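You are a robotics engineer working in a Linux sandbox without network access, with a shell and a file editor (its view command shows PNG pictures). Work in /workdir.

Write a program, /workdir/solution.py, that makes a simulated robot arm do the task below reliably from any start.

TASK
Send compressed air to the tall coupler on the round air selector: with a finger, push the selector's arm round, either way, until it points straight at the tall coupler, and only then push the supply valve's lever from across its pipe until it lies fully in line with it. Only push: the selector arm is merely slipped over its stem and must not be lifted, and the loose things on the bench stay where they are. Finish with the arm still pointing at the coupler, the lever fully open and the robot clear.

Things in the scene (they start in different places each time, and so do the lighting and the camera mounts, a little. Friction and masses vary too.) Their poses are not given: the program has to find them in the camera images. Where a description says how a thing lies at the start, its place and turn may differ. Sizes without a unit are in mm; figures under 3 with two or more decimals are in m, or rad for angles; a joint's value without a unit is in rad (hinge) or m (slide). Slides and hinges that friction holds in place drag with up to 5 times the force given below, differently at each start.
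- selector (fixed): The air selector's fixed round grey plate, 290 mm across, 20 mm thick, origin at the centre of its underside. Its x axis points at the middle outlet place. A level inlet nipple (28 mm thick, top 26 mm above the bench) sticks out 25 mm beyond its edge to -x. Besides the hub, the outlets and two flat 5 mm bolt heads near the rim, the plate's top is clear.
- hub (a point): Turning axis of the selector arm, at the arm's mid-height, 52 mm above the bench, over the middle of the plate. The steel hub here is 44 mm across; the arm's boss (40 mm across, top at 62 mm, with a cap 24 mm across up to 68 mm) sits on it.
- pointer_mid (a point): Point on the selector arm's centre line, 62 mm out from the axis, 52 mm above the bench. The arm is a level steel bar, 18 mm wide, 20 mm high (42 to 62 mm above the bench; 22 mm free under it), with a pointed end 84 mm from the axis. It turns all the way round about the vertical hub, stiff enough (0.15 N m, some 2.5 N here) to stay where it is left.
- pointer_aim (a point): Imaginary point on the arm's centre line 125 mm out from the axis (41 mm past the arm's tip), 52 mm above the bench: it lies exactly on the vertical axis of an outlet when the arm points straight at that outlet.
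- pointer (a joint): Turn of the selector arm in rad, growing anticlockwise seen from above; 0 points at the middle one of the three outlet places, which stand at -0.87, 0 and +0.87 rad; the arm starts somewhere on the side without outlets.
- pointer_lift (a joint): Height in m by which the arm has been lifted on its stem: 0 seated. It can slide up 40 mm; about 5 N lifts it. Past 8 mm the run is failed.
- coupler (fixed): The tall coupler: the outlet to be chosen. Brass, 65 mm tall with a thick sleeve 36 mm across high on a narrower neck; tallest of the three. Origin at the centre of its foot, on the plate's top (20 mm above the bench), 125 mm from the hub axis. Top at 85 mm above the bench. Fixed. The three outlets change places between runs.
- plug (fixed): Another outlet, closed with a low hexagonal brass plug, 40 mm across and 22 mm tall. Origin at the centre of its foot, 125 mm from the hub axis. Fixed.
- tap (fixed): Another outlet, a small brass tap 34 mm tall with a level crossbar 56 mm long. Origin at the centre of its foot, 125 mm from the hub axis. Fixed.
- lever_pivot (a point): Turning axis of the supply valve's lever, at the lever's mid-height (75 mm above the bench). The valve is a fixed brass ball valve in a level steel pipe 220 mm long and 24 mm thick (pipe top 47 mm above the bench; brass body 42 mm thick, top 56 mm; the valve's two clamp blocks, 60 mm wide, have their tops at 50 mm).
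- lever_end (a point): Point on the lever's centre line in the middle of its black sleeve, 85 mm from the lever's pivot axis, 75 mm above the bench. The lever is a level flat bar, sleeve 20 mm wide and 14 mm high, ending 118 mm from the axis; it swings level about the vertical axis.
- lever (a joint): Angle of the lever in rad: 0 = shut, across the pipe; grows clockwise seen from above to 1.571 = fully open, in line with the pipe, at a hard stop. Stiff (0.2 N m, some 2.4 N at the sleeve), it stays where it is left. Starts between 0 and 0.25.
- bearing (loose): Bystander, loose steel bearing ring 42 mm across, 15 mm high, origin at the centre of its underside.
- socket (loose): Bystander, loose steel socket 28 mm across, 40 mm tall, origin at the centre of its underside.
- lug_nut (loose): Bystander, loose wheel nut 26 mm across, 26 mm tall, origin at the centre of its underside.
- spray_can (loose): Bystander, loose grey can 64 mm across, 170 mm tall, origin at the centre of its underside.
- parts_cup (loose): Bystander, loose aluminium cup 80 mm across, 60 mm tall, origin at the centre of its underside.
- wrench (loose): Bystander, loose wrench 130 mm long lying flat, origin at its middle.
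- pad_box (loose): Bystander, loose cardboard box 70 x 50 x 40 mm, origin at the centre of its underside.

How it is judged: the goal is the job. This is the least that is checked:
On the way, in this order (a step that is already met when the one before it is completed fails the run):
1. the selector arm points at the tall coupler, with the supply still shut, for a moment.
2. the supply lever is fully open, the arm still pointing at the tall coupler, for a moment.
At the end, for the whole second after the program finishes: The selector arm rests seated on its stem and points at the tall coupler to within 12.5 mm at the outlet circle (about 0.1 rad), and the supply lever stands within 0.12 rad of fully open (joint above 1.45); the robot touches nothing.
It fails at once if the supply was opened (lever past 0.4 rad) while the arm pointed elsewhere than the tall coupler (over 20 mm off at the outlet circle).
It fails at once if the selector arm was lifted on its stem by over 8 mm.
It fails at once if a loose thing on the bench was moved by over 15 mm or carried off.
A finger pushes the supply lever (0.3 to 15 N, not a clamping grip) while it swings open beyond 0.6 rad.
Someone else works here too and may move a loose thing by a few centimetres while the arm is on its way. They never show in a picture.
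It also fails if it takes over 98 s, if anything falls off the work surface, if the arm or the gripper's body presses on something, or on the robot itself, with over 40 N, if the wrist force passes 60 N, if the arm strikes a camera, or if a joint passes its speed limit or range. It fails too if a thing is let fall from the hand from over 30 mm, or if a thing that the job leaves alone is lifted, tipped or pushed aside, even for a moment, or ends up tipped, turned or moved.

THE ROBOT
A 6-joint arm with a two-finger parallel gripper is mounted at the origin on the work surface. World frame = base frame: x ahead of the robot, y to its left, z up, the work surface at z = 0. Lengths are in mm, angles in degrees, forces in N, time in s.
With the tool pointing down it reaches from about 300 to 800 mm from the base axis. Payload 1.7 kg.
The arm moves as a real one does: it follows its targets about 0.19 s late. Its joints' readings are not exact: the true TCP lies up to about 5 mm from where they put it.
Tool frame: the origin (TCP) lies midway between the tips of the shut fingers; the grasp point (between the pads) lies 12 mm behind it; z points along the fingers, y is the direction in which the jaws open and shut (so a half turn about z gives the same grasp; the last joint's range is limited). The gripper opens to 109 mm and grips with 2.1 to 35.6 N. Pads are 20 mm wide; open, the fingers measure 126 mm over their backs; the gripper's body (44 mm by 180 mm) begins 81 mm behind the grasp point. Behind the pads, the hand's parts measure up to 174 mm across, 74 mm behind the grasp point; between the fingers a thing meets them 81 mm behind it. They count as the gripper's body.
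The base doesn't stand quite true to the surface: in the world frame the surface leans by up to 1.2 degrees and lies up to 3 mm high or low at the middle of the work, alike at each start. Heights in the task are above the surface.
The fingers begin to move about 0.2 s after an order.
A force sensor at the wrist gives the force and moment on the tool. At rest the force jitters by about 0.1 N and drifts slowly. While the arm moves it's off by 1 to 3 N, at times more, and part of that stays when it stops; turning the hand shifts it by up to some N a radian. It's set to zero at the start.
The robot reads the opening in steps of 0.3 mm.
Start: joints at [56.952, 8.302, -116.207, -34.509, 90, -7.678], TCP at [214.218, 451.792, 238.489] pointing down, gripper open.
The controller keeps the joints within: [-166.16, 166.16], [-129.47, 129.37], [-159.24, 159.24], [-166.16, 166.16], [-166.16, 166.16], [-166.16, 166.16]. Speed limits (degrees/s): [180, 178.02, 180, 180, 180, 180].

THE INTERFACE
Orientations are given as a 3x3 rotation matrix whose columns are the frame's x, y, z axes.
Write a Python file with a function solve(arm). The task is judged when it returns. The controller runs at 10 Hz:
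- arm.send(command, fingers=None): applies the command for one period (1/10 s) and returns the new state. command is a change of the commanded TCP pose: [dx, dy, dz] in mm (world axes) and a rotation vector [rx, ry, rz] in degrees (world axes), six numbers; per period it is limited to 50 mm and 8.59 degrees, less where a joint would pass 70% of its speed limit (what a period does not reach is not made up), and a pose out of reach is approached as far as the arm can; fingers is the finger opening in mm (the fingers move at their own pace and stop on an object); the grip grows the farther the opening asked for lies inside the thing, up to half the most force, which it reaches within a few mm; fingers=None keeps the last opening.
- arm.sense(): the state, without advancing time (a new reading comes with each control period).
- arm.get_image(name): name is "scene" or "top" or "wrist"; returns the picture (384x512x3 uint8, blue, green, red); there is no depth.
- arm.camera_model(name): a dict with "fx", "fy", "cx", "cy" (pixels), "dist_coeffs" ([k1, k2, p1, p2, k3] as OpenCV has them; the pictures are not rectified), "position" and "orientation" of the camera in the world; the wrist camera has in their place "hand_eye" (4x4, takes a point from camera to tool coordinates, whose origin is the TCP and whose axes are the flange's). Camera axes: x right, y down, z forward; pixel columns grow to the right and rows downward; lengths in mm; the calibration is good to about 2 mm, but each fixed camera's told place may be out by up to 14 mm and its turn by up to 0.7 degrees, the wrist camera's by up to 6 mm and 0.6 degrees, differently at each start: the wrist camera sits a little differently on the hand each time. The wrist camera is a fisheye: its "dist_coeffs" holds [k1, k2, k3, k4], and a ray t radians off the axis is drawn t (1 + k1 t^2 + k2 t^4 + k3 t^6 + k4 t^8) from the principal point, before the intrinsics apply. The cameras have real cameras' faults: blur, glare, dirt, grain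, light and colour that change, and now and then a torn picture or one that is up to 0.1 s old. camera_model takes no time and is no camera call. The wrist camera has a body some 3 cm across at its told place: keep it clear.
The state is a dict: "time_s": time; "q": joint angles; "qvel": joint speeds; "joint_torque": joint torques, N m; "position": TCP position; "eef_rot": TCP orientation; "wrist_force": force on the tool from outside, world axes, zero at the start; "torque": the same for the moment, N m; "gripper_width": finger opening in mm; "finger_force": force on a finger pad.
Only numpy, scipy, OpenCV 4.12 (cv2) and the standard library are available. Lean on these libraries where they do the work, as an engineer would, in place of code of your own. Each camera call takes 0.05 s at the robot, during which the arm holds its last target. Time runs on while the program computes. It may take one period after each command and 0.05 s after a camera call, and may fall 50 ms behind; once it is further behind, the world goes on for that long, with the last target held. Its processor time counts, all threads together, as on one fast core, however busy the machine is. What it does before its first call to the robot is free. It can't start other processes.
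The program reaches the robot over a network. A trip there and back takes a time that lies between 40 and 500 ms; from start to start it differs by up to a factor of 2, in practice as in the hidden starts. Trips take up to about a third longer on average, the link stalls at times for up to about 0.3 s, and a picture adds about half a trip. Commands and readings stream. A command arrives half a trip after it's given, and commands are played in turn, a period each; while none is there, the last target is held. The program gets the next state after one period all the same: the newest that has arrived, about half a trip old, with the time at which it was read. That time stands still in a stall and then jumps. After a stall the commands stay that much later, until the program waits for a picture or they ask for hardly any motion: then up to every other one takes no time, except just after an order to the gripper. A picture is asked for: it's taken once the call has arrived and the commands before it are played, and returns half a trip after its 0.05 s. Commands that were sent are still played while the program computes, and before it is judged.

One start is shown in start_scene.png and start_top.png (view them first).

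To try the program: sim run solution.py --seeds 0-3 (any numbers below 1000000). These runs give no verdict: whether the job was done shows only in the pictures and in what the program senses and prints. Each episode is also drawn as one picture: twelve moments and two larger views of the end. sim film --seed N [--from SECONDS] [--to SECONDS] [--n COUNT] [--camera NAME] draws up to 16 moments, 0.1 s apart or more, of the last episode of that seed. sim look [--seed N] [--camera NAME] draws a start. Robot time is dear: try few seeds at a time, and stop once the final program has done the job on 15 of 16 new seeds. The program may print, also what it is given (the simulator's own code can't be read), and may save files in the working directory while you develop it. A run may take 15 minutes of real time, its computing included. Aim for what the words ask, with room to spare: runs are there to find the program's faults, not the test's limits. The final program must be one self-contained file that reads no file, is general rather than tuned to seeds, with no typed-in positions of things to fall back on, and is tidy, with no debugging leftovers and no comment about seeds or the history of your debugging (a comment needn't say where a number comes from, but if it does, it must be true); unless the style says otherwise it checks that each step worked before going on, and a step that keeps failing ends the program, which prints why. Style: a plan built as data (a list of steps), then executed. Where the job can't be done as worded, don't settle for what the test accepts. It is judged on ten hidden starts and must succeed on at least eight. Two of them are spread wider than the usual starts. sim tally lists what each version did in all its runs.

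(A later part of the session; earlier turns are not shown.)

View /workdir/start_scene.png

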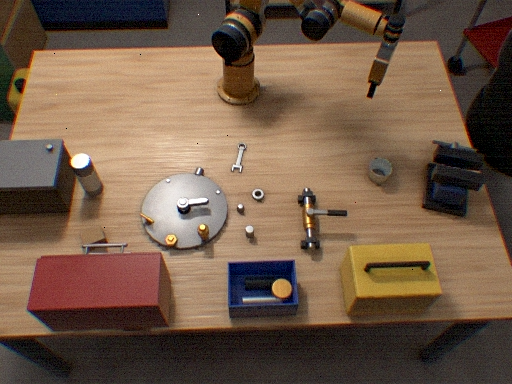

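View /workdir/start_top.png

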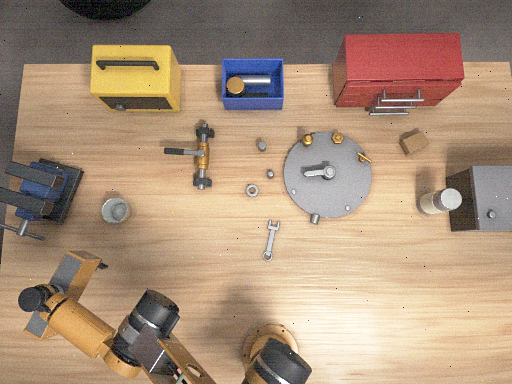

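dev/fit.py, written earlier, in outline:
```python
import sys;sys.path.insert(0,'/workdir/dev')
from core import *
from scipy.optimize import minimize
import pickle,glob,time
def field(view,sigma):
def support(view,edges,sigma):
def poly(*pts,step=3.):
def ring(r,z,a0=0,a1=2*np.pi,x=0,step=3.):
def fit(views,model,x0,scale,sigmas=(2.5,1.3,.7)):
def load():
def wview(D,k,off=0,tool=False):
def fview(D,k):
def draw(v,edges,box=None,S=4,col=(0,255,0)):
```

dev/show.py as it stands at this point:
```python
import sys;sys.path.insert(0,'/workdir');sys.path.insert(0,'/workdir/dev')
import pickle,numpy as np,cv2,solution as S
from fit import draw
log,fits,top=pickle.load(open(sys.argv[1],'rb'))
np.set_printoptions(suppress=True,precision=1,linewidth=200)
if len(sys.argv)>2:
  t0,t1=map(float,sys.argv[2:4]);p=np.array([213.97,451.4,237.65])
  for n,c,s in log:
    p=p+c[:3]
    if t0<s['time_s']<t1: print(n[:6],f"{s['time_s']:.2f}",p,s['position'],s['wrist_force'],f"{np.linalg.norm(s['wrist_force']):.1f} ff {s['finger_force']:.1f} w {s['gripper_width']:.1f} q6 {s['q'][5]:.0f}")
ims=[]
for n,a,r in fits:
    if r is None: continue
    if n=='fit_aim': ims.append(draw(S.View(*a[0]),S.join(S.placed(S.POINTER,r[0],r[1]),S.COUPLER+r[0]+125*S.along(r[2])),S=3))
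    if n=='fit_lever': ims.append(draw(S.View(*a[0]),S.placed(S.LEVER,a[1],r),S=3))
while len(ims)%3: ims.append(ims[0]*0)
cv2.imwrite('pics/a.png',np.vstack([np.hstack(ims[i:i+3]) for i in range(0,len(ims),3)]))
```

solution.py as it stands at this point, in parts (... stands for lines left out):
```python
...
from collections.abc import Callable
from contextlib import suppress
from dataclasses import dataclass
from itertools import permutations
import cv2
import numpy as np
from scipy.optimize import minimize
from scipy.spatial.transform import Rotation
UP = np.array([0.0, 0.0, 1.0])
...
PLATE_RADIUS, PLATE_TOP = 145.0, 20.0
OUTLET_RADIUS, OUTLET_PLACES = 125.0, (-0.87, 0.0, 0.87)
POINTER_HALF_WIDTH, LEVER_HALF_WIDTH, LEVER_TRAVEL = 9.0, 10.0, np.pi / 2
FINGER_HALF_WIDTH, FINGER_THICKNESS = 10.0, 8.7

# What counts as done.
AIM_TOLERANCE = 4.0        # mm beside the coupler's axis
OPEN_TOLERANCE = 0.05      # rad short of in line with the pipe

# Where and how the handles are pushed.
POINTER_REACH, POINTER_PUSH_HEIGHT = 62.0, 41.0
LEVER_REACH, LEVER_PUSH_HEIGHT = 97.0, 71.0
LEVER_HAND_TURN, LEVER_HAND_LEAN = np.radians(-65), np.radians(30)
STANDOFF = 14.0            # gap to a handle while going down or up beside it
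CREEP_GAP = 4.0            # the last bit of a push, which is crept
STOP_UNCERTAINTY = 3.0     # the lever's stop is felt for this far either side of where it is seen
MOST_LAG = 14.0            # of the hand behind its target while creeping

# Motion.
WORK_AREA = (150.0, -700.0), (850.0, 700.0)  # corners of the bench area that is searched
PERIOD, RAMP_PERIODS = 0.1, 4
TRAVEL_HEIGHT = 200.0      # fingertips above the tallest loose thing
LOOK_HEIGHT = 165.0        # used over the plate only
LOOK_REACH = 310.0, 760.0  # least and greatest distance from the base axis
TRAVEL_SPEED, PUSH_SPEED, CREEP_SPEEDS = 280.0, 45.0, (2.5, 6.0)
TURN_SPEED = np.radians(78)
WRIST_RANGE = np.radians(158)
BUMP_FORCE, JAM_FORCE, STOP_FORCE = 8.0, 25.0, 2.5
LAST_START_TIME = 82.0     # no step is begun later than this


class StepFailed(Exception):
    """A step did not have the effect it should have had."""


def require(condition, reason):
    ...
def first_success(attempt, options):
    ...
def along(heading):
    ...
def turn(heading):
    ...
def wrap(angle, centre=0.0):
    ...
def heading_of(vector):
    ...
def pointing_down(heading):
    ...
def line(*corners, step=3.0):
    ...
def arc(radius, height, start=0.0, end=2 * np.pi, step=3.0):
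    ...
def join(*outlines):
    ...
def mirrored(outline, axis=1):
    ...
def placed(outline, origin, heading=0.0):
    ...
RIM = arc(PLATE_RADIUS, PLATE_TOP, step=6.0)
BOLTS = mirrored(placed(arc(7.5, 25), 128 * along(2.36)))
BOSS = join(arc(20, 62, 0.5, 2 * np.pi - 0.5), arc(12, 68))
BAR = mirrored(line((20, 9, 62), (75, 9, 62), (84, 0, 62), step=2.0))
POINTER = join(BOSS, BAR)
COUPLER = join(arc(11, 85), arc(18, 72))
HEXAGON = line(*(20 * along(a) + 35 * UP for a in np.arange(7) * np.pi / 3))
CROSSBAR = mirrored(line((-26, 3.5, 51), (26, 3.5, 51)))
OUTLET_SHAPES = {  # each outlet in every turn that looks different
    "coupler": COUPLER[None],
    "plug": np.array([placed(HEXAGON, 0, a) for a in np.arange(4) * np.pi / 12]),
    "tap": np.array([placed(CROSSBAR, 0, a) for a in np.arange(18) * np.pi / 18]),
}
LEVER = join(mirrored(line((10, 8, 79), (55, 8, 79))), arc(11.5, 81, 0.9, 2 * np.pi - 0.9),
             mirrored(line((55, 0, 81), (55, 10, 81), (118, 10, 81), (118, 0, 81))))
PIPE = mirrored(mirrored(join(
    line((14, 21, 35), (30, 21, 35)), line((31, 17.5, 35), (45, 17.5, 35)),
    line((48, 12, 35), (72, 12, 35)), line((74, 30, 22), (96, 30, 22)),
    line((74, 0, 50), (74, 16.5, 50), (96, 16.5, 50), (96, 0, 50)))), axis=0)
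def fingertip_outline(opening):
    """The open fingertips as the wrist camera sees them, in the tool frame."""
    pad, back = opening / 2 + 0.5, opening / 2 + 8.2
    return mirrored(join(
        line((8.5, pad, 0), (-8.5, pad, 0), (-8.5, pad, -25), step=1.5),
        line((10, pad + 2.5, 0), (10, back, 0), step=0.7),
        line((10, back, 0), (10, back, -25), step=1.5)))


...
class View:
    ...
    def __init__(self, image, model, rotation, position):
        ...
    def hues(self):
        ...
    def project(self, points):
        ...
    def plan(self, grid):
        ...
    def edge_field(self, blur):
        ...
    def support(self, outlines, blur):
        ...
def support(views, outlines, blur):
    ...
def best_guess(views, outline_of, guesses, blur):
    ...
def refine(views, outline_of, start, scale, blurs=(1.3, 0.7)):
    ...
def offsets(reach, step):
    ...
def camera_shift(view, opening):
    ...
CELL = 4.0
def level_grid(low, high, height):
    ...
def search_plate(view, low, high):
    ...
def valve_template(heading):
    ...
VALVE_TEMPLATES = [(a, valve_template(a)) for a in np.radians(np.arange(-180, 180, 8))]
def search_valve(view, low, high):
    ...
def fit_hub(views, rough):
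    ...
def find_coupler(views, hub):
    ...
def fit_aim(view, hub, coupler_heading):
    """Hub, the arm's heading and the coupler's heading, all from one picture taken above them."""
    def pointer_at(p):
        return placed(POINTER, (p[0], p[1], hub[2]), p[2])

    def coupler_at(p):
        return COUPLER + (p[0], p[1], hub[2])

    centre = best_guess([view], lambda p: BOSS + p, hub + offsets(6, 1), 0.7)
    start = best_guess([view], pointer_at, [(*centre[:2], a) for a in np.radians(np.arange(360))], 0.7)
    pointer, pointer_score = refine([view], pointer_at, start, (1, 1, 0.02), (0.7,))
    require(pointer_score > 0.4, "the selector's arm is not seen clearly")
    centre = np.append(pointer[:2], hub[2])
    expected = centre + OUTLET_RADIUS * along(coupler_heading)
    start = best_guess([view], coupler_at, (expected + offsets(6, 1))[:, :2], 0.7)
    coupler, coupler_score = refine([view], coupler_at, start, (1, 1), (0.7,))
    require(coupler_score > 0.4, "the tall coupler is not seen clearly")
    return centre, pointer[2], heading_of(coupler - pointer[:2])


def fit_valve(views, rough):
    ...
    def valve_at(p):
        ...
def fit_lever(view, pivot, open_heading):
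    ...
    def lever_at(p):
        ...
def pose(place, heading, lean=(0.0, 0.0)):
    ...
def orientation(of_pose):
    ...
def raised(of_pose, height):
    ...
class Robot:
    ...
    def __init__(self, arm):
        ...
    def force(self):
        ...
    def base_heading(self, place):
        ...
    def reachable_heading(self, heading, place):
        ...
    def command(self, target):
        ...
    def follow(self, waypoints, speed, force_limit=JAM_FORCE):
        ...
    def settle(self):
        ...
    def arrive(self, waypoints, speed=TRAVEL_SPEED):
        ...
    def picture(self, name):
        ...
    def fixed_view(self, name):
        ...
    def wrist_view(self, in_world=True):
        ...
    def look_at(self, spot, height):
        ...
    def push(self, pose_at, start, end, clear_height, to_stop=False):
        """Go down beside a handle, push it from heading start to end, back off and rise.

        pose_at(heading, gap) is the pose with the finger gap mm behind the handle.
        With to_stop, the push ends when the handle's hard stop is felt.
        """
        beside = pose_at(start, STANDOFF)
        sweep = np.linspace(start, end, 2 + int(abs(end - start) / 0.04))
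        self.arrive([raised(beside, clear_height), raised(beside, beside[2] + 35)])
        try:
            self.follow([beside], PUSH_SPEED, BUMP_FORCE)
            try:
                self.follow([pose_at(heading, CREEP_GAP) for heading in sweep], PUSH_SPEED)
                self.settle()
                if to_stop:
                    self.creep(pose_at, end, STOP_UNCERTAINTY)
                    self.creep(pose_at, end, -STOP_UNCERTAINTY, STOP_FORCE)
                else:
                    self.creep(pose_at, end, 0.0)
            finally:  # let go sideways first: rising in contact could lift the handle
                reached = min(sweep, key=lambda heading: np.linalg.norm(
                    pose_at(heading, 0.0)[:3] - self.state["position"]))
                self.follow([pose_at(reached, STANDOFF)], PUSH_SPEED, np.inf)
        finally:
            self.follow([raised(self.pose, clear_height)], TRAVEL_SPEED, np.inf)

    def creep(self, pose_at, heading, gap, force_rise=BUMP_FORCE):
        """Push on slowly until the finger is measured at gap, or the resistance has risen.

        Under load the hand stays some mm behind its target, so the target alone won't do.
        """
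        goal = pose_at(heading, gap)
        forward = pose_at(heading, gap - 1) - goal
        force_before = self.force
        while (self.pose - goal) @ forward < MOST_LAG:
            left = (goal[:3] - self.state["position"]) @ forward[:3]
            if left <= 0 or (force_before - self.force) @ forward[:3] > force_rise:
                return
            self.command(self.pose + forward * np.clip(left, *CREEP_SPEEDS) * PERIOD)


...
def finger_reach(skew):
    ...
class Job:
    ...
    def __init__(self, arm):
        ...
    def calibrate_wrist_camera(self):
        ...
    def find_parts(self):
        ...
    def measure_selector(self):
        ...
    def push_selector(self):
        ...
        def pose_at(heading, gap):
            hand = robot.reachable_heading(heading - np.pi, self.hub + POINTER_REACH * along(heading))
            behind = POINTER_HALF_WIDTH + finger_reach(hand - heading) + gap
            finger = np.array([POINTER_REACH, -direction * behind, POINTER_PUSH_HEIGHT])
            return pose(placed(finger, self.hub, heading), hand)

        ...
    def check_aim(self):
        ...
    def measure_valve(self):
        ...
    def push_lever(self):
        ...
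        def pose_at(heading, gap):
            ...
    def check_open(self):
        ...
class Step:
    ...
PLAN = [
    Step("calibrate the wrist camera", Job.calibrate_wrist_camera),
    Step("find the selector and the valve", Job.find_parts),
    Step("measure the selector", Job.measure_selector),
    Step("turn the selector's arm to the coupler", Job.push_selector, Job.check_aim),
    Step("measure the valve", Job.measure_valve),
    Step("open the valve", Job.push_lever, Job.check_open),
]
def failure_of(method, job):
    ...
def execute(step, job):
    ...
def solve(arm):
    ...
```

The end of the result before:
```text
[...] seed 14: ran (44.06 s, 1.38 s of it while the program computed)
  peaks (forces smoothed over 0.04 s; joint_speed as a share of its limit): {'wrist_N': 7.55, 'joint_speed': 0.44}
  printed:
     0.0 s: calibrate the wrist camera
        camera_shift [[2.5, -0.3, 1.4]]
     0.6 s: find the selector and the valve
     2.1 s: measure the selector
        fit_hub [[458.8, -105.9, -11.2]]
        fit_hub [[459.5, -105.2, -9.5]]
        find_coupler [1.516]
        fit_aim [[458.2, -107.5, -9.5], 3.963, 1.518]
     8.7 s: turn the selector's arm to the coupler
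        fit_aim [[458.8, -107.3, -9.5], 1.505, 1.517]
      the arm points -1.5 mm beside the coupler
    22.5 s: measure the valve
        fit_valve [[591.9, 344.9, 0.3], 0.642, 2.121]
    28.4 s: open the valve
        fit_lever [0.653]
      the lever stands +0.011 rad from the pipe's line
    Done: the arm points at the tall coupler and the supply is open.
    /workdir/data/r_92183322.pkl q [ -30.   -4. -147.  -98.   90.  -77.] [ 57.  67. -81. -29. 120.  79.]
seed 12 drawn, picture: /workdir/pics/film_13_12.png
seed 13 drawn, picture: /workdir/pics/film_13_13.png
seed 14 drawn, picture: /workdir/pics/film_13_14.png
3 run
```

```bash
cd /workdir; cat > dev/peaks.py <<'E'
import sys,pickle,numpy as np
np.set_printoptions(suppress=True,precision=1,linewidth=200)
for f in sys.argv[1:]:
    log,fits,_=pickle.load(open(f,'rb'))
    F=np.array([l[2]['wrist_force'] for l in log]);ff=np.array([l[2]['finger_force'] for l in log]);t=np.array([l[2]['time_s'] for l in log])
    on=np.flatnonzero(ff>0.1);segs=np.split(on,np.flatnonzero(np.diff(on)>8)+1);m=np.ones(len(F),bool);o=f
    for s in segs:
        m[max(s[0]-2,0):s[-1]+3]=False;d=F[s]-F[s[0]-3];i=np.linalg.norm(d,axis=1).argmax()
        o+=f' | {t[s[0]]:.0f}-{t[s[-1]]:.0f}s peak {np.linalg.norm(d[i]):.1f}@{t[s][i]:.1f} Fz {d[:,2].min():.1f}..{d[:,2].max():.1f} ff med {np.median(ff[s]):.1f} max {ff[s].max():.1f}'
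    print(o,f'| free step {np.linalg.norm(np.diff(F,axis=0),axis=1)[m[1:]&m[:-1]].max():.1f}')
E
python3 dev/peaks.py data/r_921833*.pkl; python3 dev/show.py data/r_92183336.pkl 13 20 | cut -c1-130;  python3 dev/show.py data/r_92183336.pkl 34.5 43| cut -c1-130
```

```text
data/r_92183322.pkl | 13-19s peak 7.0@16.5 Fz -4.1..6.0 ff med 2.2 max 2.5 | 33-39s peak 7.5@38.5 Fz -3.5..2.9 ff med 1.5 max 3.4 | free step 2.5
data/r_92183336.pkl | 16-19s peak 5.6@19.1 Fz -0.3..2.0 ff med 1.3 max 1.7 | 35-42s peak 27.7@41.9 Fz -8.9..7.9 ff med 3.9 max 10.2 | free step 2.2
data/r_92183382.pkl | 14-24s peak 12.1@24.4 Fz -6.3..5.6 ff med 3.7 max 4.8 | 41-48s peak 19.5@47.8 Fz -3.0..8.1 ff med 4.9 max 7.7 | free step 2.1
settle 13.32 [ 424.7 -140.1   67.6] [ 425.4 -140.3   71.7] [ 0.2 -0.3 -0.1] 0.3 ff 0.0 w 0.5 q6 -99
settle 13.43 [ 424.7 -140.1   67.6] [ 425.8 -140.4   71.1] [ 0.3 -0.3 -0. ] 0.4 ff 0.0 w 0.5 q6 -99
settle 13.53 [ 424.7 -140.1   67.6] [ 425.7 -140.3   70.5] [ 0.2 -0.2  0. ] 0.3 ff 0.0 w 0.5 q6 -99
settle 13.62 [ 424.7 -140.1   67.6] [ 425.5 -140.2   69.8] [ 0.2 -0.2 -0.2] 0.4 ff 0.0 w 0.5 q6 -99
follow 13.72 [ 424.7 -140.1   66.5] [ 425.3 -140.1   69.2] [0.3 0.  0.2] 0.3 ff 0.0 w 0.5 q6 -99
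follow 13.82 [ 424.7 -140.1   64.3] [ 425.1 -140.    68.9] [ 0.2 -0.3  0.2] 0.4 ff 0.0 w 0.5 q6 -99
follow 13.93 [ 424.7 -140.1   61. ] [ 425.1 -139.9   68.7] [-0.  -0.2  0.1] 0.2 ff 0.0 w 0.5 q6 -99
follow 14.03 [ 424.7 -140.1   56.7] [ 425.1 -140.    68.3] [ 0.2 -0.3  0.1] 0.4 ff 0.0 w 0.5 q6 -99
follow 14.12 [ 424.7 -140.1   52.3] [ 425.2 -140.    67.1] [ 0.1 -0.4  0.4] 0.6 ff 0.0 w 0.5 q6 -99
follow 14.22 [ 424.7 -140.1   47.9] [ 425.1 -140.    64.8] [ 0.1 -0.3  0. ] 0.3 ff 0.0 w 0.5 q6 -99
follow 14.32 [ 424.7 -140.1   43.5] [ 425.1 -139.9   61.8] [-0.  -0.  -0.4] 0.4 ff 0.0 w 0.5 q6 -99
follow 14.43 [ 424.7 -140.1   39.2] [ 424.9 -139.9   57.2] [ 0.5 -0.3 -0.1] 0.6 ff 0.0 w 0.5 q6 -99
follow 14.53 [ 424.7 -140.1   35.9] [ 424.9 -139.8   52.9] [ 0.4  0.3 -0.3] 0.6 ff 0.0 w 0.5 q6 -99
follow 14.62 [ 424.7 -140.1   33.7] [ 424.9 -139.8   48.5] [ 0.5 -0.1 -0.2] 0.6 ff 0.0 w 0.5 q6 -99
follow 14.72 [ 424.7 -140.1   32.6] [ 424.9 -139.8   44.6] [ 0.1 -0.1 -0.2] 0.2 ff 0.0 w 0.5 q6 -99
follow 14.82 [ 425.8 -140.5   32.6] [ 424.7 -139.8   40.2] [-0.1 -0.1  0.1] 0.2 ff 0.0 w 0.5 q6 -99
follow 14.93 [ 427.8 -141.1   32.6] [ 424.6 -139.7   36.9] [ 0.3 -0.4  0.1] 0.5 ff 0.0 w 0.5 q6 -99
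follow 15.02 [ 431.  -142.1   32.6] [ 424.5 -139.6   34.9] [ 0.3 -0.2 -0.1] 0.4 ff 0.0 w 0.5 q6 -99
follow 15.12 [ 435.  -143.7   32.6] [ 424.1 -139.4   33.4] [ 0.2 -0.1 -0.1] 0.3 ff 0.0 w 0.5 q6 -99
follow 15.22 [ 438.6 -146.2   32.6] [ 424.7 -139.7   33.1] [-0.2  0.1 -0. ] 0.2 ff 0.0 w 0.5 q6 -99
follow 15.32 [ 442.3 -148.4   32.6] [ 428.6 -141.7   34.6] [ 0.2 -0.4  0.6] 0.8 ff 0.0 w 0.5 q6 -99
follow 15.43 [ 446.2 -150.4   32.6] [ 431.7 -143.2   34.4] [ 0.2 -0.   0.1] 0.2 ff 0.0 w 0.5 q6 -99
follow 15.53 [ 450.2 -152.1   32.6] [ 435.3 -144.6   34.1] [ 0.  -0.2 -0.2] 0.3 ff 0.0 w 0.5 q6 -101
follow 15.62 [ 454.3 -153.5   32.6] [ 438.3 -146.3   33.9] [-3.3 -2.1  1.7] 4.3 ff 1.4 w 0.5 q6 -104
follow 15.72 [ 458.5 -154.6   32.6] [ 442.4 -148.4   33.9] [-2.9 -2.   1.6] 3.8 ff 1.5 w 0.5 q6 -107
follow 15.82 [ 462.8 -155.5   32.6] [ 446.3 -150.3   33.9] [-2.7 -1.4  1.7] 3.5 ff 1.4 w 0.5 q6 -111
follow 15.93 [ 467.1 -156.1   32.6] [ 450.2 -152.    33.8] [-2.2  1.3  1.7] 3.1 ff 1.2 w 0.5 q6 -115
follow 16.02 [ 470.4 -156.3   32.6] [ 454.2 -153.4   33.8] [-2.1  1.4  2.3] 3.4 ff 1.2 w 0.5 q6 -119
follow 16.12 [ 472.6 -156.4   32.6] [ 458.4 -154.5   33.7] [-2.   0.8  1.8] 2.8 ff 1.2 w 0.5 q6 -122
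follow 16.23 [ 473.7 -156.4   32.6] [ 462.6 -155.4   33.7] [-2.3  0.2  1.1] 2.5 ff 1.2 w 0.5 q6 -126
settle 16.70 [ 473.7 -156.4   32.6] [ 473.6 -156.4   33.7] [-1.5 -0.9  1.6] 2.4 ff 1.1 w 0.5 q6 -135
settle 16.79 [ 473.7 -156.4   32.6] [ 473.9 -156.3   33.7] [-1.6 -1.4  1.7] 2.7 ff 1.1 w 0.5 q6 -135
settle 16.90 [ 473.7 -156.4   32.6] [ 474.  -156.3   33.7] [-1.4 -1.8  2. ] 3.1 ff 1.1 w 0.5 q6 -135
creep 17.00 [ 474.  -156.3   32.6] [ 474.1 -156.3   33.7] [-1.6 -2.1  2. ] 3.3 ff 1.1 w 0.5 q6 -135
creep 17.10 [ 474.3 -156.2   32.6] [ 474.1 -156.3   33.7] [-1.5 -2.2  2. ] 3.3 ff 1.0 w 0.5 q6 -135
creep 17.20 [ 474.7 -156.1   32.6] [ 474.1 -156.3   33.7] [-1.5 -2.5  2.6] 3.9 ff 1.1 w 0.5 q6 -135
creep 17.29 [ 475.  -156.    32.6] [ 474.1 -156.2   33.6] [-1.4 -2.8  2.1] 3.8 ff 1.2 w 0.5 q6 -135
creep 17.40 [ 475.3 -155.9   32.6] [ 474.4 -156.1   33.5] [-1.5 -3.1  1.9] 3.9 ff 1.2 w 0.5 q6 -135
creep 17.50 [ 475.6 -155.8   32.6] [ 474.6 -156.    33.5] [-1.4 -3.4  1.7] 4.1 ff 1.2 w 0.5 q6 -135
creep 17.60 [ 475.9 -155.7   32.6] [ 474.9 -155.8   33.4] [-1.3 -3.7  1.6] 4.2 ff 1.2 w 0.5 q6 -135
creep 17.70 [ 476.1 -155.6   32.6] [ 475.2 -155.7   33.4] [-1.3 -3.9  1.3] 4.3 ff 1.3 w 0.5 q6 -135
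creep 17.80 [ 476.4 -155.5   32.6] [ 475.5 -155.6   33.4] [-1.2 -4.3  1.2] 4.6 ff 1.3 w 0.5 q6 -135
creep 17.90 [ 476.6 -155.4   32.6] [ 475.8 -155.5   33.4] [-1.4 -4.2  1.1] 4.6 ff 1.3 w 0.5 q6 -135
creep 18.00 [ 476.9 -155.3   32.6] [ 476.1 -155.4   33.4] [-1.5 -4.4  1.1] 4.8 ff 1.4 w 0.5 q6 -135
creep 18.09 [ 477.1 -155.2   32.6] [ 476.3 -155.3   33.4] [-1.6 -4.5  1.2] 5.0 ff 1.5 w 0.5 q6 -135
creep 18.20 [ 477.3 -155.2   32.6] [ 476.6 -155.2   33.4] [-1.8 -5.   1.1] 5.5 ff 1.6 w 0.5 q6 -135
creep 18.30 [ 477.6 -155.1   32.6] [ 476.8 -155.2   33.4] [-1.7 -5.3  0.9] 5.6 ff 1.6 w 0.5 q6 -135
creep 18.40 [ 477.8 -155.    32.6] [ 477.  -155.1   33.4] [-2.  -4.7  1. ] 5.2 ff 1.6 w 0.5 q6 -135
creep 18.50 [ 478.  -154.9   32.6] [ 477.2 -154.9   33.4] [-1.7 -5.1  0.7] 5.4 ff 1.7 w 0.5 q6 -135
creep 18.59 [ 478.3 -154.8   32.6] [ 477.5 -154.9   33.4] [-1.9 -5.1  0.7] 5.5 ff 1.7 w 0.5 q6 -135
follow 18.70 [ 477.4 -155.1   32.6] [ 477.7 -154.8   33.4] [-1.6 -5.4  0.5] 5.6 ff 1.7 w 0.5 q6 -135
follow 18.80 [ 475.6 -155.8   32.6] [ 478.  -154.7   33.4] [-1.7 -5.7  0.5] 5.9 ff 1.7 w 0.5 q6 -135
follow 18.90 [ 473.  -156.7   32.6] [ 478.2 -154.7   33.4] [-1.6 -5.7  0.5] 5.9 ff 1.7 w 0.5 q6 -135
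follow 19.00 [ 469.5 -157.9   32.6] [ 478.2 -154.7   33.4] [-1.6 -5.7  0.3] 5.9 ff 1.7 w 0.5 q6 -135
follow 19.10 [ 466.8 -158.8   32.6] [ 478.2 -154.7   33.4] [-1.5 -5.8  0.3] 6.0 ff 1.7 w 0.5 q6 -135
follow 19.19 [ 465.1 -159.4   32.6] [ 476.8 -153.4   32.5] [ 0.6 -0.7  0. ] 0.9 ff 0.0 w 0.5 q6 -135
follow 19.29 [ 464.2 -159.7   32.6] [ 473.3 -153.8   31.5] [ 0.7 -1.1  0.5] 1.4 ff 0.0 w 0.5 q6 -135
follow 19.40 [ 464.2 -159.7   38.8] [ 469.3 -155.4   30.9] [ 0.4 -0.8 -0.2] 0.9 ff 0.0 w 0.5 q6 -135
follow 19.50 [ 464.2 -159.7   51.2] [ 466.9 -157.    31.5] [ 0.5 -1.1 -0.1] 1.3 ff 0.0 w 0.5 q6 -136
follow 19.60 [ 464.2 -159.7   69.8] [ 465.5 -158.2   32.4] [ 0.5 -1.2 -0.1] 1.3 ff 0.0 w 0.5 q6 -136
follow 19.70 [ 464.2 -159.7   94.6] [ 465.5 -159.2   35.6] [ 0.4 -1.5 -0.4] 1.6 ff 0.0 w 0.5 q6 -136
follow 19.79 [ 464.2 -159.7  119.4] [ 465.3 -159.4   41.7] [ 0.5 -0.9 -0.3] 1.1 ff 0.0 w 0.5 q6 -136
follow 19.90 [ 464.2 -159.7  138. ] [ 464.8 -159.3   54.5] [ 0.6 -1.3 -0.6] 1.6 ff 0.0 w 0.5 q6 -136
follow 34.56 [514.6 410.2  70.8] [509.4 414.4  73.1] [0.8 0.4 0.1] 0.9 ff 0.0 w 0.5 q6 43
follow 34.67 [518.3 407.8  70.8] [509.5 414.5  72.1] [0.6 0.6 0.1] 0.9 ff 0.0 w 0.5 q6 43
follow 34.77 [522.4 406.1  70.8] [510.5 414.   72.2] [0.5 0.4 0. ] 0.7 ff 0.0 w 0.5 q6 43
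follow 34.87 [526.4 404.3  70.8] [512.8 412.7  72.9] [0.7 0.4 0.2] 0.8 ff 0.0 w 0.5 q6 43
follow 34.97 [530.4 402.2  70.8] [515.9 410.9  73.8] [0.7 0.1 0.4] 0.8 ff 0.0 w 0.5 q6 43
follow 35.07 [534.2 400.   70.8] [519.5 408.7  73.6] [ 1.4 -0.   0.1] 1.4 ff 0.0 w 0.5 q6 44
follow 35.17 [538.  397.6  70.8] [522.5 407.4  72.8] [-7.   2.9  7.6] 10.8 ff 3.6 w 0.5 q6 45
follow 35.27 [541.6 395.1  70.8] [527.  405.1  72.7] [-6.1  4.4  8.1] 11.1 ff 3.7 w 0.5 q6 48
follow 35.37 [545.1 392.4  70.8] [531.3 402.6  72.7] [-5.6  4.3  7.5] 10.4 ff 3.7 w 0.5 q6 50
follow 35.47 [548.5 389.5  70.8] [535.2 400.3  72.5] [-5.6  4.1  7.4] 10.2 ff 3.6 w 0.5 q6 52
follow 35.57 [551.8 386.5  70.8] [538.8 397.9  72.4] [-5.7  4.2  7.7] 10.5 ff 3.6 w 0.5 q6 54
follow 35.67 [554.9 383.3  70.8] [542.4 395.3  72.3] [-6.5  4.2  7.4] 10.7 ff 3.5 w 0.5 q6 57
follow 35.76 [557.9 380.1  70.8] [545.6 392.8  72.3] [-6.6  3.4  6.8] 10.1 ff 3.5 w 0.5 q6 59
follow 35.87 [560.7 376.7  70.8] [549.2 389.6  72.4] [-6.9  4.3  4.7] 9.4 ff 3.5 w 0.5 q6 61
follow 35.97 [563.4 373.1  70.8] [552.3 386.6  72.5] [-6.   4.   0.9] 7.3 ff 3.5 w 0.5 q6 63
follow 36.07 [565.9 369.5  70.8] [555.4 383.5  72.4] [-6.6  3.7  2.6] 8.0 ff 3.4 w 0.5 q6 66
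follow 36.17 [568.3 365.7  70.8] [558.3 380.2  72.3] [-7.2  4.4  3.2] 9.0 ff 3.4 w 0.5 q6 68
follow 36.27 [570.5 361.9  70.8] [561.1 376.9  72.3] [-7.9  4.4  3.3] 9.6 ff 3.4 w 0.5 q6 70
follow 36.36 [572.5 357.9  70.8] [563.6 373.7  72.1] [-6.8  4.9  3.5] 9.1 ff 3.4 w 0.5 q6 72
follow 36.46 [574.3 353.9  70.8] [566.2 370.2  71.9] [-5.7  5.4  4.7] 9.2 ff 3.4 w 0.5 q6 75
follow 36.57 [576.  349.8  70.8] [569.  366.2  71.5] [-4.2  6.4  5.9] 9.6 ff 3.4 w 0.5 q6 77
follow 36.67 [577.5 345.6  70.8] [571.3 362.3  70.9] [-2.1  7.6  6.9] 10.5 ff 3.5 w 0.5 q6 79
follow 36.77 [578.8 341.4  70.8] [573.4 358.3  70.5] [-2.7  7.2  7.5] 10.8 ff 3.5 w 0.5 q6 81
follow 36.87 [579.9 337.1  70.8] [575.2 354.3  70.4] [-2.7  7.5  6.8] 10.5 ff 3.4 w 0.5 q6 84
follow 36.97 [580.8 332.7  70.8] [576.9 350.2  70.3] [-2.7  7.8  6.9] 10.8 ff 3.4 w 0.5 q6 86
follow 37.07 [581.6 328.3  70.8] [578.3 346.   70.2] [-3.   7.3  7. ] 10.6 ff 3.4 w 0.5 q6 88
follow 37.17 [582.1 323.9  70.8] [579.6 341.8  70.1] [-2.3  7.7  7. ] 10.6 ff 3.4 w 0.5 q6 91
follow 37.27 [582.4 319.5  70.8] [580.8 337.6  70.1] [-2.8  8.1  6.3] 10.6 ff 3.4 w 0.5 q6 93
follow 37.37 [582.6 315.1  70.8] [581.7 333.4  70. ] [-2.7  7.9  5.3] 9.9 ff 3.3 w 0.5 q6 95
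follow 37.47 [582.5 310.6  70.8] [582.5 329.3  69.9] [-3.2  7.6  4.2] 9.3 ff 3.3 w 0.5 q6 98
follow 37.56 [582.3 306.2  70.8] [583.1 325.7  69.8] [-3.2  8.7  3.4] 9.9 ff 3.3 w 0.5 q6 100
follow 37.66 [581.9 301.8  70.8] [583.7 321.8  69.8] [-3.1  8.5  2.3] 9.3 ff 3.3 w 0.5 q6 102
follow 37.77 [581.2 297.4  70.8] [584.  317.5  69.7] [-1.8  8.6  1. ] 8.8 ff 3.4 w 0.5 q6 105
follow 37.87 [580.6 294.1  70.8] [583.9 313.4  69.8] [ 1.2  8.2 -0.1] 8.3 ff 3.6 w 0.5 q6 108
follow 37.96 [580.1 292.   70.8] [583.7 309.7  69.8] [ 5.1  8.2 -2.1] 9.9 ff 3.8 w 0.5 q6 110
follow 38.07 [579.9 290.9  70.8] [583.3 305.2  69.8] [ 8.2  7.  -4.2] 11.5 ff 4.1 w 0.5 q6 112
settle 38.53 [579.9 290.9  70.8] [581.6 293.9  69.7] [ 9.5  6.1 -5.3] 12.5 ff 4.0 w 0.5 q6 119
settle 38.63 [579.9 290.9  70.8] [581.6 293.7  69.6] [ 9.4  6.2 -4.9] 12.3 ff 4.0 w 0.5 q6 119
settle 38.73 [579.9 290.9  70.8] [581.6 293.6  69.6] [ 9.5  6.1 -4.8] 12.2 ff 4.0 w 0.5 q6 119
creep 38.83 [579.7 290.5  70.8] [581.6 293.6  69.6] [ 9.3  6.1 -4.9] 12.2 ff 4.0 w 0.5 q6 119
creep 38.93 [579.5 290.2  70.8] [581.6 293.6  69.6] [ 9.6  6.2 -4.8] 12.4 ff 4.0 w 0.5 q6 119
creep 39.03 [579.3 289.8  70.8] [581.6 293.6  69.6] [ 9.5  6.1 -4.9] 12.3 ff 4.0 w 0.5 q6 119
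creep 39.12 [579.1 289.4  70.8] [581.5 293.5  69.6] [10.2  5.9 -4.7] 12.7 ff 4.0 w 0.5 q6 119
creep 39.23 [578.9 289.1  70.8] [581.4 293.1  69.6] [ 9.9  5.9 -3.7] 12.1 ff 4.0 w 0.5 q6 119
creep 39.33 [578.7 288.8  70.8] [581.2 292.6  69.5] [10.2  5.9 -3.4] 12.2 ff 4.0 w 0.5 q6 119
creep 39.37 [578.6 288.5  70.8] [581.2 292.5  69.5] [10.1  5.9 -3.1] 12.1 ff 4.0 w 0.5 q6 119
creep 39.37 [578.5 288.2  70.8] [581.2 292.5  69.5] [10.1  5.9 -3.1] 12.1 ff 4.0 w 0.5 q6 119
creep 39.63 [578.3 288.   70.8] [580.8 291.2  69.4] [10.7  5.5 -1.3] 12.1 ff 3.9 w 0.5 q6 119
creep 39.73 [578.2 287.7  70.8] [580.7 290.9  69.3] [10.6  5.3 -1. ] 11.9 ff 3.9 w 0.5 q6 119
creep 39.83 [578.1 287.5  70.8] [580.6 290.7  69.3] [10.9  5.3 -0.7] 12.1 ff 3.9 w 0.5 q6 119
creep 39.93 [578.  287.3  70.8] [580.5 290.4  69.3] [11.   5.3 -1.3] 12.3 ff 3.9 w 0.5 q6 119
creep 40.03 [577.8 287.1  70.8] [580.4 290.1  69.4] [11.1  5.3 -1.3] 12.3 ff 4.0 w 0.5 q6 119
creep 40.13 [577.7 286.9  70.8] [580.2 289.8  69.4] [11.1  5.2 -1.2] 12.3 ff 4.0 w 0.5 q6 119
creep 40.23 [577.6 286.6  70.8] [580.1 289.6  69.4] [11.4  5.4 -1.4] 12.7 ff 4.0 w 0.5 q6 119
creep 40.33 [577.3 286.1  70.8] [580.  289.3  69.3] [11.4  5.3 -1.3] 12.7 ff 4.0 w 0.5 q6 119
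creep 40.42 [577.  285.6  70.8] [579.9 289.1  69.4] [11.7  4.9 -1.4] 12.7 ff 4.0 w 0.5 q6 119
creep 40.53 [576.8 285.1  70.8] [579.8 288.8  69.4] [11.6  4.9 -1.5] 12.7 ff 4.0 w 0.5 q6 119
creep 40.63 [576.5 284.7  70.8] [579.7 288.6  69.4] [11.8  4.7 -1.6] 12.8 ff 4.0 w 0.5 q6 119
creep 40.73 [576.3 284.3  70.8] [579.5 288.2  69.4] [12.   4.9 -1.6] 13.1 ff 4.0 w 0.5 q6 119
creep 40.83 [576.1 283.9  70.8] [579.3 287.7  69.4] [12.4  4.6 -2. ] 13.3 ff 4.0 w 0.5 q6 119
creep 40.93 [575.9 283.5  70.8] [579.1 287.2  69.4] [12.7  4.6 -1.9] 13.6 ff 4.1 w 0.5 q6 119
creep 41.03 [575.7 283.2  70.8] [578.9 286.6  69.3] [12.5  4.4 -2.1] 13.4 ff 4.0 w 0.5 q6 119
creep 41.12 [575.6 283.   70.8] [578.7 286.2  69.3] [12.7  4.5 -2.1] 13.7 ff 4.1 w 0.5 q6 119
creep 41.23 [575.5 282.8  70.8] [578.4 285.7  69.3] [12.8  4.2 -2.1] 13.6 ff 4.1 w 0.5 q6 119
creep 41.33 [575.4 282.6  70.8] [578.3 285.5  69.4] [16.4  7.5 -4.6] 18.6 ff 6.4 w 0.5 q6 119
follow 41.43 [575.8 283.4  70.8] [578.3 285.5  69.5] [18.9  8.8 -5.9] 21.7 ff 7.6 w 0.5 q6 119
follow 41.53 [576.8 285.1  70.8] [578.2 285.5  69.5] [21.1 10.  -7.2] 24.5 ff 8.6 w 0.5 q6 119
follow 41.63 [578.2 287.7  70.8] [578.2 285.4  69.5] [22.7 11.1 -8. ] 26.5 ff 9.5 w 0.5 q6 119
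follow 41.73 [580.  291.1  70.8] [578.1 285.4  69.6] [24.1 12.1 -8.7] 28.3 ff 10.2 w 0.5 q6 119
follow 41.83 [581.9 294.5  70.8] [578.1 285.4  69.6] [24.1 11.9 -8.7] 28.3 ff 10.2 w 0.5 q6 119
follow 41.93 [583.3 297.1  70.8] [578.1 285.4  69.6] [24.1 12.  -8.7] 28.3 ff 10.2 w 0.5 q6 119
follow 42.03 [584.2 298.8  70.8] [578.5 285.5  69.5] [11.5  7.  -5.6] 14.6 ff 5.0 w 0.5 q6 119
follow 42.13 [584.7 299.7  70.8] [579.6 285.9  69.6] [ 2.2  0.8 -0.1] 2.3 ff 0.0 w 0.5 q6 119
follow 42.23 [584.7 299.7  77.3] [581.3 289.2  70.6] [2.7 0.6 0.1] 2.8 ff 0.0 w 0.5 q6 119
follow 42.33 [584.7 299.7  90.2] [582.9 293.3  72.1] [2.1 1.  0.2] 2.3 ff 0.0 w 0.5 q6 119
follow 42.43 [584.7 299.7 109.5] [584.1 296.6  73.2] [2.4 0.8 0.7] 2.6 ff 0.0 w 0.5 q6 119
follow 42.52 [584.7 299.7 135.3] [584.7 298.5  72.9] [2.2 0.8 0.2] 2.4 ff 0.0 w 0.5 q6 120
follow 42.62 [584.7 299.7 161.1] [584.2 299.1  71.8] [ 2.2  0.8 -0.2] 2.3 ff 0.0 w 0.5 q6 120
follow 42.73 [584.7 299.7 180.5] [584.3 299.5  76.5] [ 2.2  1.2 -0.9] 2.7 ff 0.0 w 0.5 q6 120
follow 42.83 [584.7 299.7 193.4] [585.9 300.4  90.4] [2.2 1.4 0.1] 2.6 ff 0.0 w 0.5 q6 120
follow 42.92 [584.7 299.7 199.8] [586.5 300.8 110. ] [ 2.2  0.6 -0.5] 2.3 ff 0.0 w 0.5 q6 120
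```

```bash
cd /workdir; python3 dev/show.py data/r_92183382.pkl 14 25 | awk 'NR%3==0' | cut -c1-130
cat solution.py > dev/touch.py; cat >> dev/touch.py <<'E'

def solve(arm):
    job=Job(arm);r=job.robot
    job.calibrate_wrist_camera();job.find_parts();job.measure_selector()
    def touch(p,name):
        r.arrive([pose((*p[:2],p[2]+120),0),pose(p+8*UP,0)]);r.settle();f=r.force[2]
        for i in range(80):
            r.command(r.pose-[0,0,.2,0,0,0])
            if r.force[2]-f>1.5:break
        print(name,'touch minus expected',round(r.state['position'][2]-p[2],1),r.force[2]-f)
        r.follow([raised(r.pose,195)],200,np.inf)
    touch(job.hub+70*along(job.pointer+1.3)*.9+20*UP,'plate')
    job.measure_valve()
    touch(job.pivot+90*along(job.lever)+82*UP,'lever')
E
sim run dev/touch.py --seeds 3-4
```

```text
follow 14.30 [ 500.1 -353.3   28.9] [ 513.9 -351.8   27. ] [-0.2 -0.2  0.1] 0.3 ff 0.0 w 0.5 q6 -119
follow 14.60 [ 486.9 -351.1   28.9] [ 502.1 -352.4   28.4] [ 6.7 -2.9 -4.9] 8.8 ff 3.7 w 0.5 q6 -110
follow 14.90 [ 474.3 -346.2   28.9] [ 488.7 -350.5   28.3] [ 5.8 -2.9 -5.2] 8.3 ff 3.6 w 0.5 q6 -99
follow 15.19 [ 463.  -338.9   28.9] [ 476.7 -346.3   28.4] [ 5.9 -3.  -5.9] 8.8 ff 3.5 w 0.5 q6 -88
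follow 15.50 [ 453.4 -329.5   28.9] [ 465.  -339.4   28.6] [ 5.7 -2.8 -5.6] 8.5 ff 3.4 w 0.5 q6 -76
follow 15.80 [ 446.  -318.2   28.9] [ 455.2 -330.7   28.9] [ 6.5 -3.4 -5.1] 9.0 ff 3.3 w 0.5 q6 -65
follow 16.10 [ 441.  -305.7   28.9] [ 446.8 -322.1   29.8] [ 7.  -4.2 -2.8] 8.6 ff 3.2 w 0.5 q6 -53
follow 16.40 [ 438.6 -292.5   28.9] [ 441.  -310.5   29.9] [ 3.9 -5.3 -1.2] 6.7 ff 3.3 w 0.5 q6 -40
follow 16.70 [ 439.  -279.    28.9] [ 437.6 -297.9   29.9] [-0.2 -6.4  0.9] 6.5 ff 3.5 w 0.5 q6 -28
follow 17.00 [ 442.2 -265.9   28.9] [ 436.8 -284.6   29.5] [-6.5 -5.   4.8] 9.5 ff 3.8 w 0.5 q6 -15
follow 17.30 [ 447.9 -253.8   28.9] [ 439.2 -271.1   29.2] [-7.7 -3.   5. ] 9.7 ff 3.9 w 0.5 q6 -2
follow 17.59 [ 456.  -243.    28.9] [ 444.3 -258.6   28.8] [-8.1 -1.2  5.7] 10.0 ff 4.0 w 0.5 q6 11
follow 17.89 [ 466.2 -234.2   28.9] [ 451.2 -247.    28.9] [-3.7 -4.9  2.6] 6.7 ff 3.5 w 0.5 q6 25
follow 18.20 [ 477.9 -227.5   28.9] [ 460.7 -237.1   29.8] [-5.5 -2.  -5.4] 8.0 ff 3.5 w 0.5 q6 38
follow 18.49 [ 490.7 -223.4   28.9] [ 471.9 -229.4   29.9] [-8.1  4.8  0.4] 9.4 ff 4.0 w 0.5 q6 51
follow 18.80 [ 504.1 -222.    28.9] [ 485.3 -224.    29.9] [-6.7  8.2  1.9] 10.7 ff 4.1 w 0.5 q6 64
follow 19.09 [ 517.5 -223.4   28.9] [ 498.8 -221.7   30. ] [-5.5  9.6  2.1] 11.3 ff 4.1 w 0.5 q6 76
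follow 19.40 [ 530.3 -227.5   28.9] [ 513.1 -222.3   30.1] [-2.4 11.   1.7] 11.4 ff 4.1 w 0.5 q6 89
follow 19.70 [ 542.  -234.1   28.9] [ 526.5 -225.6   30.2] [-0.6 11.7  0.1] 11.7 ff 4.1 w 0.5 q6 101
follow 20.00 [ 552.2 -242.9   28.9] [ 538.8 -231.6   30.2] [ 1.6 11.3 -1.2] 11.5 ff 4.1 w 0.5 q6 113
follow 20.29 [ 560.3 -253.7   28.9] [ 549.  -238.8   30. ] [-3.6  5.2 -0.1] 6.3 ff 3.5 w 0.5 q6 124
follow 20.60 [ 565.7 -264.8   28.9] [ 557.9 -249.2   29.9] [-1.2  6.7 -1.7] 7.0 ff 3.6 w 0.5 q6 136
settle 21.18 [ 566.8 -267.9   28.9] [ 565.7 -264.2   29.8] [ 1.2  6.6 -3.1] 7.4 ff 3.5 w 0.5 q6 150
settle 21.48 [ 566.8 -267.9   28.9] [ 565.8 -264.5   29.8] [ 1.4  6.5 -3.3] 7.4 ff 3.4 w 0.5 q6 150
creep 21.77 [ 566.7 -269.7   28.9] [ 565.9 -264.7   29.8] [ 1.4  6.5 -3.3] 7.4 ff 3.5 w 0.5 q6 150
creep 22.07 [ 566.7 -271.5   28.9] [ 566.1 -265.9   29.9] [ 2.9  6.8 -4.1] 8.5 ff 3.6 w 0.5 q6 150
creep 22.37 [ 566.6 -273.2   28.9] [ 566.3 -267.5   29.9] [ 4.1  7.2 -4.9] 9.6 ff 3.7 w 0.5 q6 150
creep 22.68 [ 566.6 -274.4   28.9] [ 566.4 -269.    30. ] [ 5.3  7.2 -5.4] 10.4 ff 3.7 w 0.5 q6 150
creep 22.98 [ 566.6 -275.2   28.9] [ 566.6 -270.2   30.1] [ 5.8  7.2 -5.2] 10.6 ff 3.8 w 0.5 q6 150
creep 23.27 [ 566.5 -275.9   28.9] [ 566.7 -270.9   30.1] [ 5.8  7.4 -5.1] 10.7 ff 4.0 w 0.5 q6 150
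creep 23.57 [ 566.5 -276.7   28.9] [ 566.7 -271.5   30.1] [ 5.8  8.3 -4.7] 11.2 ff 4.5 w 0.5 q6 150
creep 23.88 [ 566.5 -277.4   28.9] [ 566.8 -272.    30.1] [ 5.8  8.9 -4.6] 11.6 ff 4.7 w 0.5 q6 150
follow 24.18 [ 566.7 -271.6   28.9] [ 566.8 -272.6   30.1] [ 6.4  9.  -4.9] 12.1 ff 4.8 w 0.5 q6 150
follow 24.47 [ 567.  -260.9   28.9] [ 566.8 -272.3   30.1] [ 3.8  2.6 -0.5] 4.6 ff 1.5 w 0.5 q6 150
follow 24.77 [ 567.1 -258.    35.1] [ 566.2 -263.    28.6] [ 1.1 -0.1  0.3] 1.2 ff 0.0 w 0.5 q6 151
seed 3: ran (29.91 s, 1.12 s of it while the program computed)
  peaks (forces smoothed over 0.04 s; joint_speed as a share of its limit): {'wrist_N': 16.17, 'joint_speed': 0.35}
  printed:
    plate touch minus expected 2.9 5.144687369633214
    lever touch minus expected 5.8 1.7411239109910397
seed 4: ran (28.48 s, 1.16 s of it while the program computed)
  peaks (forces smoothed over 0.04 s; joint_speed as a share of its limit): {'wrist_N': 17.24, 'joint_speed': 0.25}
  printed:
    plate touch minus expected 3.4 5.309929239936897
    lever touch minus expected 3.5 3.5494272265998474
seed 3 drawn, picture: /workdir/pics/film_15_3.png
seed 4 drawn, picture: /workdir/pics/film_15_4.png
2 run
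```

```bash
cd /workdir; python3 - <<'E'
s=open('solution.py').read()
def rep(a,b):
    global s
    assert a in s,a
    s=s.replace(a,b)
rep('''    pad, back = opening / 2 + 0.5, opening / 2 + 8.2
    return mirrored(join(
        line((8.5, pad, 0), (-8.5, pad, 0), (-8.5, pad, -25), step=1.5),
        line((10, pad + 2.5, 0), (10, back, 0), step=0.7),
        line((10, back, 0), (10, back, -25), step=1.5)))''','''    pad, back, tip, root = opening / 2 + 0.5, opening / 2 + 8.2, -3.0, -28.0
    return mirrored(join(
        line((8.5, pad, tip), (-8.5, pad, tip), (-8.5, pad, root), step=1.5),
        line((10, pad + 2.5, tip), (10, back, tip), step=0.7),
        line((10, back, tip), (10, back, root), step=1.5)))''')
rep("POINTER_REACH, POINTER_PUSH_HEIGHT = 62.0, 41.0\n","POINTER_REACH, POINTER_PUSH_HEIGHT = 62.0, 44.0\nPOINTER_SINK = 2.0         # mm per rad pushed, so that friction holds the arm down\n")
rep("            finger = np.array([POINTER_REACH, -direction * behind, POINTER_PUSH_HEIGHT])\n","            height = POINTER_PUSH_HEIGHT - POINTER_SINK * abs(heading - start)\n            finger = np.array([POINTER_REACH, -direction * behind, height])\n")
rep("STOP_UNCERTAINTY = 3.0     # the lever's stop is felt for this far either side of where it is seen\n","STOP_GAPS = 1.5, -4.5      # the lever's stop is felt for between these gaps\n")
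rep('''                    self.creep(pose_at, end, STOP_UNCERTAINTY)
                    self.creep(pose_at, end, -STOP_UNCERTAINTY, STOP_FORCE)''','''                    self.creep(pose_at, end, STOP_GAPS[0])
                    self.creep(pose_at, end, STOP_GAPS[1], FEEL_SPEEDS, STOP_FORCE)''')
rep("gap, force_rise=BUMP_FORCE)","gap, speeds=CREEP_SPEEDS, force_rise=CREEP_FORCE)")
rep("np.clip(left, *CREEP_SPEEDS)","np.clip(left, *speeds)")
rep("TRAVEL_SPEED, PUSH_SPEED, CREEP_SPEEDS = 280.0, 45.0, (2.5, 6.0)","TRAVEL_SPEED, PUSH_SPEED = 280.0, 45.0\nCREEP_SPEEDS, FEEL_SPEEDS = (1.5, 6.0), (0.8, 0.8)  # slowest and fastest")
rep("BUMP_FORCE, JAM_FORCE, STOP_FORCE = 8.0, 25.0, 2.5","BUMP_FORCE, JAM_FORCE, CREEP_FORCE, STOP_FORCE = 8.0, 25.0, 15.0, 1.5  # changes of force, N")
rep("LAST_START_TIME = 82.0 ","LAST_START_TIME = 80.0 ")
open('solution.py','w').write(s)
E
cat > dev/clear.py <<'E'
import sys;sys.path.insert(0,'/workdir')
import solution as S,numpy as np
g=lambda *a:np.stack(np.meshgrid(*a),-1).reshape(-1,3)
L=np.linspace
H=np.vstack([g(L(-22,22,12),L(-87,87,90),[-86]),g(L(-22,22,12),L(-90,90,90),L(-170,-93,20)),g(L(-10,10,5),L(-9,9,5),L(-28,0,8))])
for r in(92,97):
 for lean in(30,35):
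  for tn in(-65,-72):
   o=[]
   for gap in(14,4):
    p=S.pose([r,10+S.finger_reach(np.radians(tn))+gap,71],np.radians(tn),np.radians(lean)*S.along(-np.pi/2))
    W=S.orientation(p).apply(H)+p[:3];m=W[:,2]<174;R=np.hypot(*W[m,:2].T);i=R.argmax()
    o.append((round(R[i]),round(np.degrees(np.arctan2(*W[m][i,1::-1]))),round(R[W[m,0]<0].max()),round(W[:-200,2].min())))
   print(r,lean,tn,o)
E
python3 dev/clear.py
cat > dev/t4.py <<'E'
import sys;sys.path.insert(0,'/workdir');sys.path.insert(0,'/workdir/dev')
import solution as S,numpy as np,cv2
from fit import load
rng=np.random.default_rng(0);sc={}
def req(c,r):
    f=sys._getframe(1).f_locals
    v=f['best']/f['rival'] if 'rival' in f else f.get('coupler_score',f.get('pointer_score',f.get('score')))
    sc.setdefault(r,[]).append(round(float(v),2))
S.require=req
def deg(im,mode):
    im=im.astype('f4')
    if mode==1: im=cv2.GaussianBlur(im,(0,0),1.1)+rng.normal(0,5,im.shape)
    if mode==2: im=im*.35+rng.normal(0,4,im.shape)
    if mode==3: im=im*1.45+20
    if mode==4: im=im*.4+140+rng.normal(0,2,im.shape)
    return np.clip(im,0,255).astype('u1')
def wview(D,k,mode,off=0,tool=False):
    ims,s=D[k];m=D['models']['wrist'];H=m['hand_eye'];im=deg(np.median(ims,0),mode)
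    if tool: return S.View(im,m,H[:3,:3],H[:3,3]+off)
    return S.View(im,m,s['eef_rot']@H[:3,:3],s['position']+s['eef_rot']@(H[:3,3]+off))
ref={}
for mode in range(5):
  sc.clear();err=[]
  for i,D in enumerate(load()):
    hub,piv,yaw=D['coarse'];j=np.append(rng.uniform(-30,30,2),0)*(mode>0)
    off=S.camera_shift(wview(D,'wrist',mode,tool=True),D['wrist'][1]['gripper_width'])
    V=[wview(D,k,mode,off) for k in('p_out','p_hub')]
    h=S.fit_hub(V[:1],hub+j);h=S.fit_hub(V,h);c=S.find_coupler(V,h);h2,a,c2=S.fit_aim(V[1],h,c)
    W=[wview(D,k,mode,off) for k in('v_side','v_top')]
    p,o,l=S.fit_valve(W,piv+j);l2=S.fit_lever(W[1],p,o)
    x=np.r_[off,h2,p,125*np.array([a,c2,o,l,l2])];err.append(abs(x-ref.setdefault(i,x)))
  print(mode,np.max(err,0).round(1),{k[4:18]:min(v) for k,v in sc.items()})
sc.clear()
for D in load():
    hub,piv,yaw=D['coarse'];v=wview(D,'v_top',0);w=wview(D,'p_hub',0)
    S.fit_hub([v],piv);S.fit_aim(v,piv+[0,-90,0],0);S.fit_valve([w],hub);S.fit_lever(w,hub+[0,170,0],0)
print('wrong place',{k[4:18]:max(v) for k,v in sc.items()})
E
python3 dev/t4.py
```

```text
92 30 -65 [(130, 42, 74, 101), (124, 38, 72, 101)]
92 30 -72 [(124, 39, 79, 101), (118, 35, 76, 101)]
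92 35 -65 [(124, 45, 82, 91), (117, 41, 80, 91)]
92 35 -72 [(117, 41, 86, 90), (111, 37, 83, 90)]
97 30 -65 [(134, 40, 69, 101), (128, 37, 67, 101)]
97 30 -72 [(128, 37, 74, 101), (122, 33, 71, 101)]
97 35 -65 [(127, 43, 77, 91), (121, 40, 75, 91)]
97 35 -72 [(121, 40, 82, 90), (115, 36, 79, 90)]
0 [0. 0. 0. 0. 0. 0. 0. 0. 0. 0. 0. 0. 0. 0.] {'fingertips are': 2.67, "selector's pla": 1.12, 'tall coupler c': 1.47, "selector's arm": 2.19, 'tall coupler i': 1.48, 'valve is not s': 1.63, 'lever is not s': 2.36}
1 [0.1 0.1 0.5 0.4 0.3 0.7 0.6 0.4 0.8 3.1 0.6 0.6 0.7 1.3] {'fingertips are': 2.16, "selector's pla": 0.72, 'tall coupler c': 1.53, "selector's arm": 1.35, 'tall coupler i': 0.87, 'valve is not s': 1.04, 'lever is not s': 1.51}
2 [0.1 0.  0.1 0.7 0.2 0.3 0.1 0.1 0.2 1.6 1.1 0.1 0.2 0.8] {'fingertips are': 1.81, "selector's pla": 0.41, 'tall coupler c': 1.51, "selector's arm": 1.12, 'tall coupler i': 0.63, 'valve is not s': 0.81, 'lever is not s': 1.23}
3 [ 0.1  0.1  0.3  1.5  0.9 20.1  0.3  0.2  0.9  7.9 98.4  0.3  0.2  0.6] {'fingertips are': 1.97, "selector's pla": 0.37, 'tall coupler c': 1.04, "selector's arm": 1.54, 'tall coupler i': 0.41, 'valve is not s': 1.7, 'lever is not s': 1.49}
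4 [0.  0.  0.1 0.2 0.1 0.7 0.1 0.1 0.4 1.1 0.2 0.2 0.1 0.8] {'fingertips are': 2.52, "selector's pla": 0.93, 'tall coupler c': 1.47, "selector's arm": 1.79, 'tall coupler i': 1.06, 'valve is not s': 1.25, 'lever is not s': 1.81}
wrong place {"selector's pla": 0.67, "selector's arm": 0.58, 'tall coupler i': 0.52, 'valve is not s': 0.45, 'lever is not s': 0.82}
```

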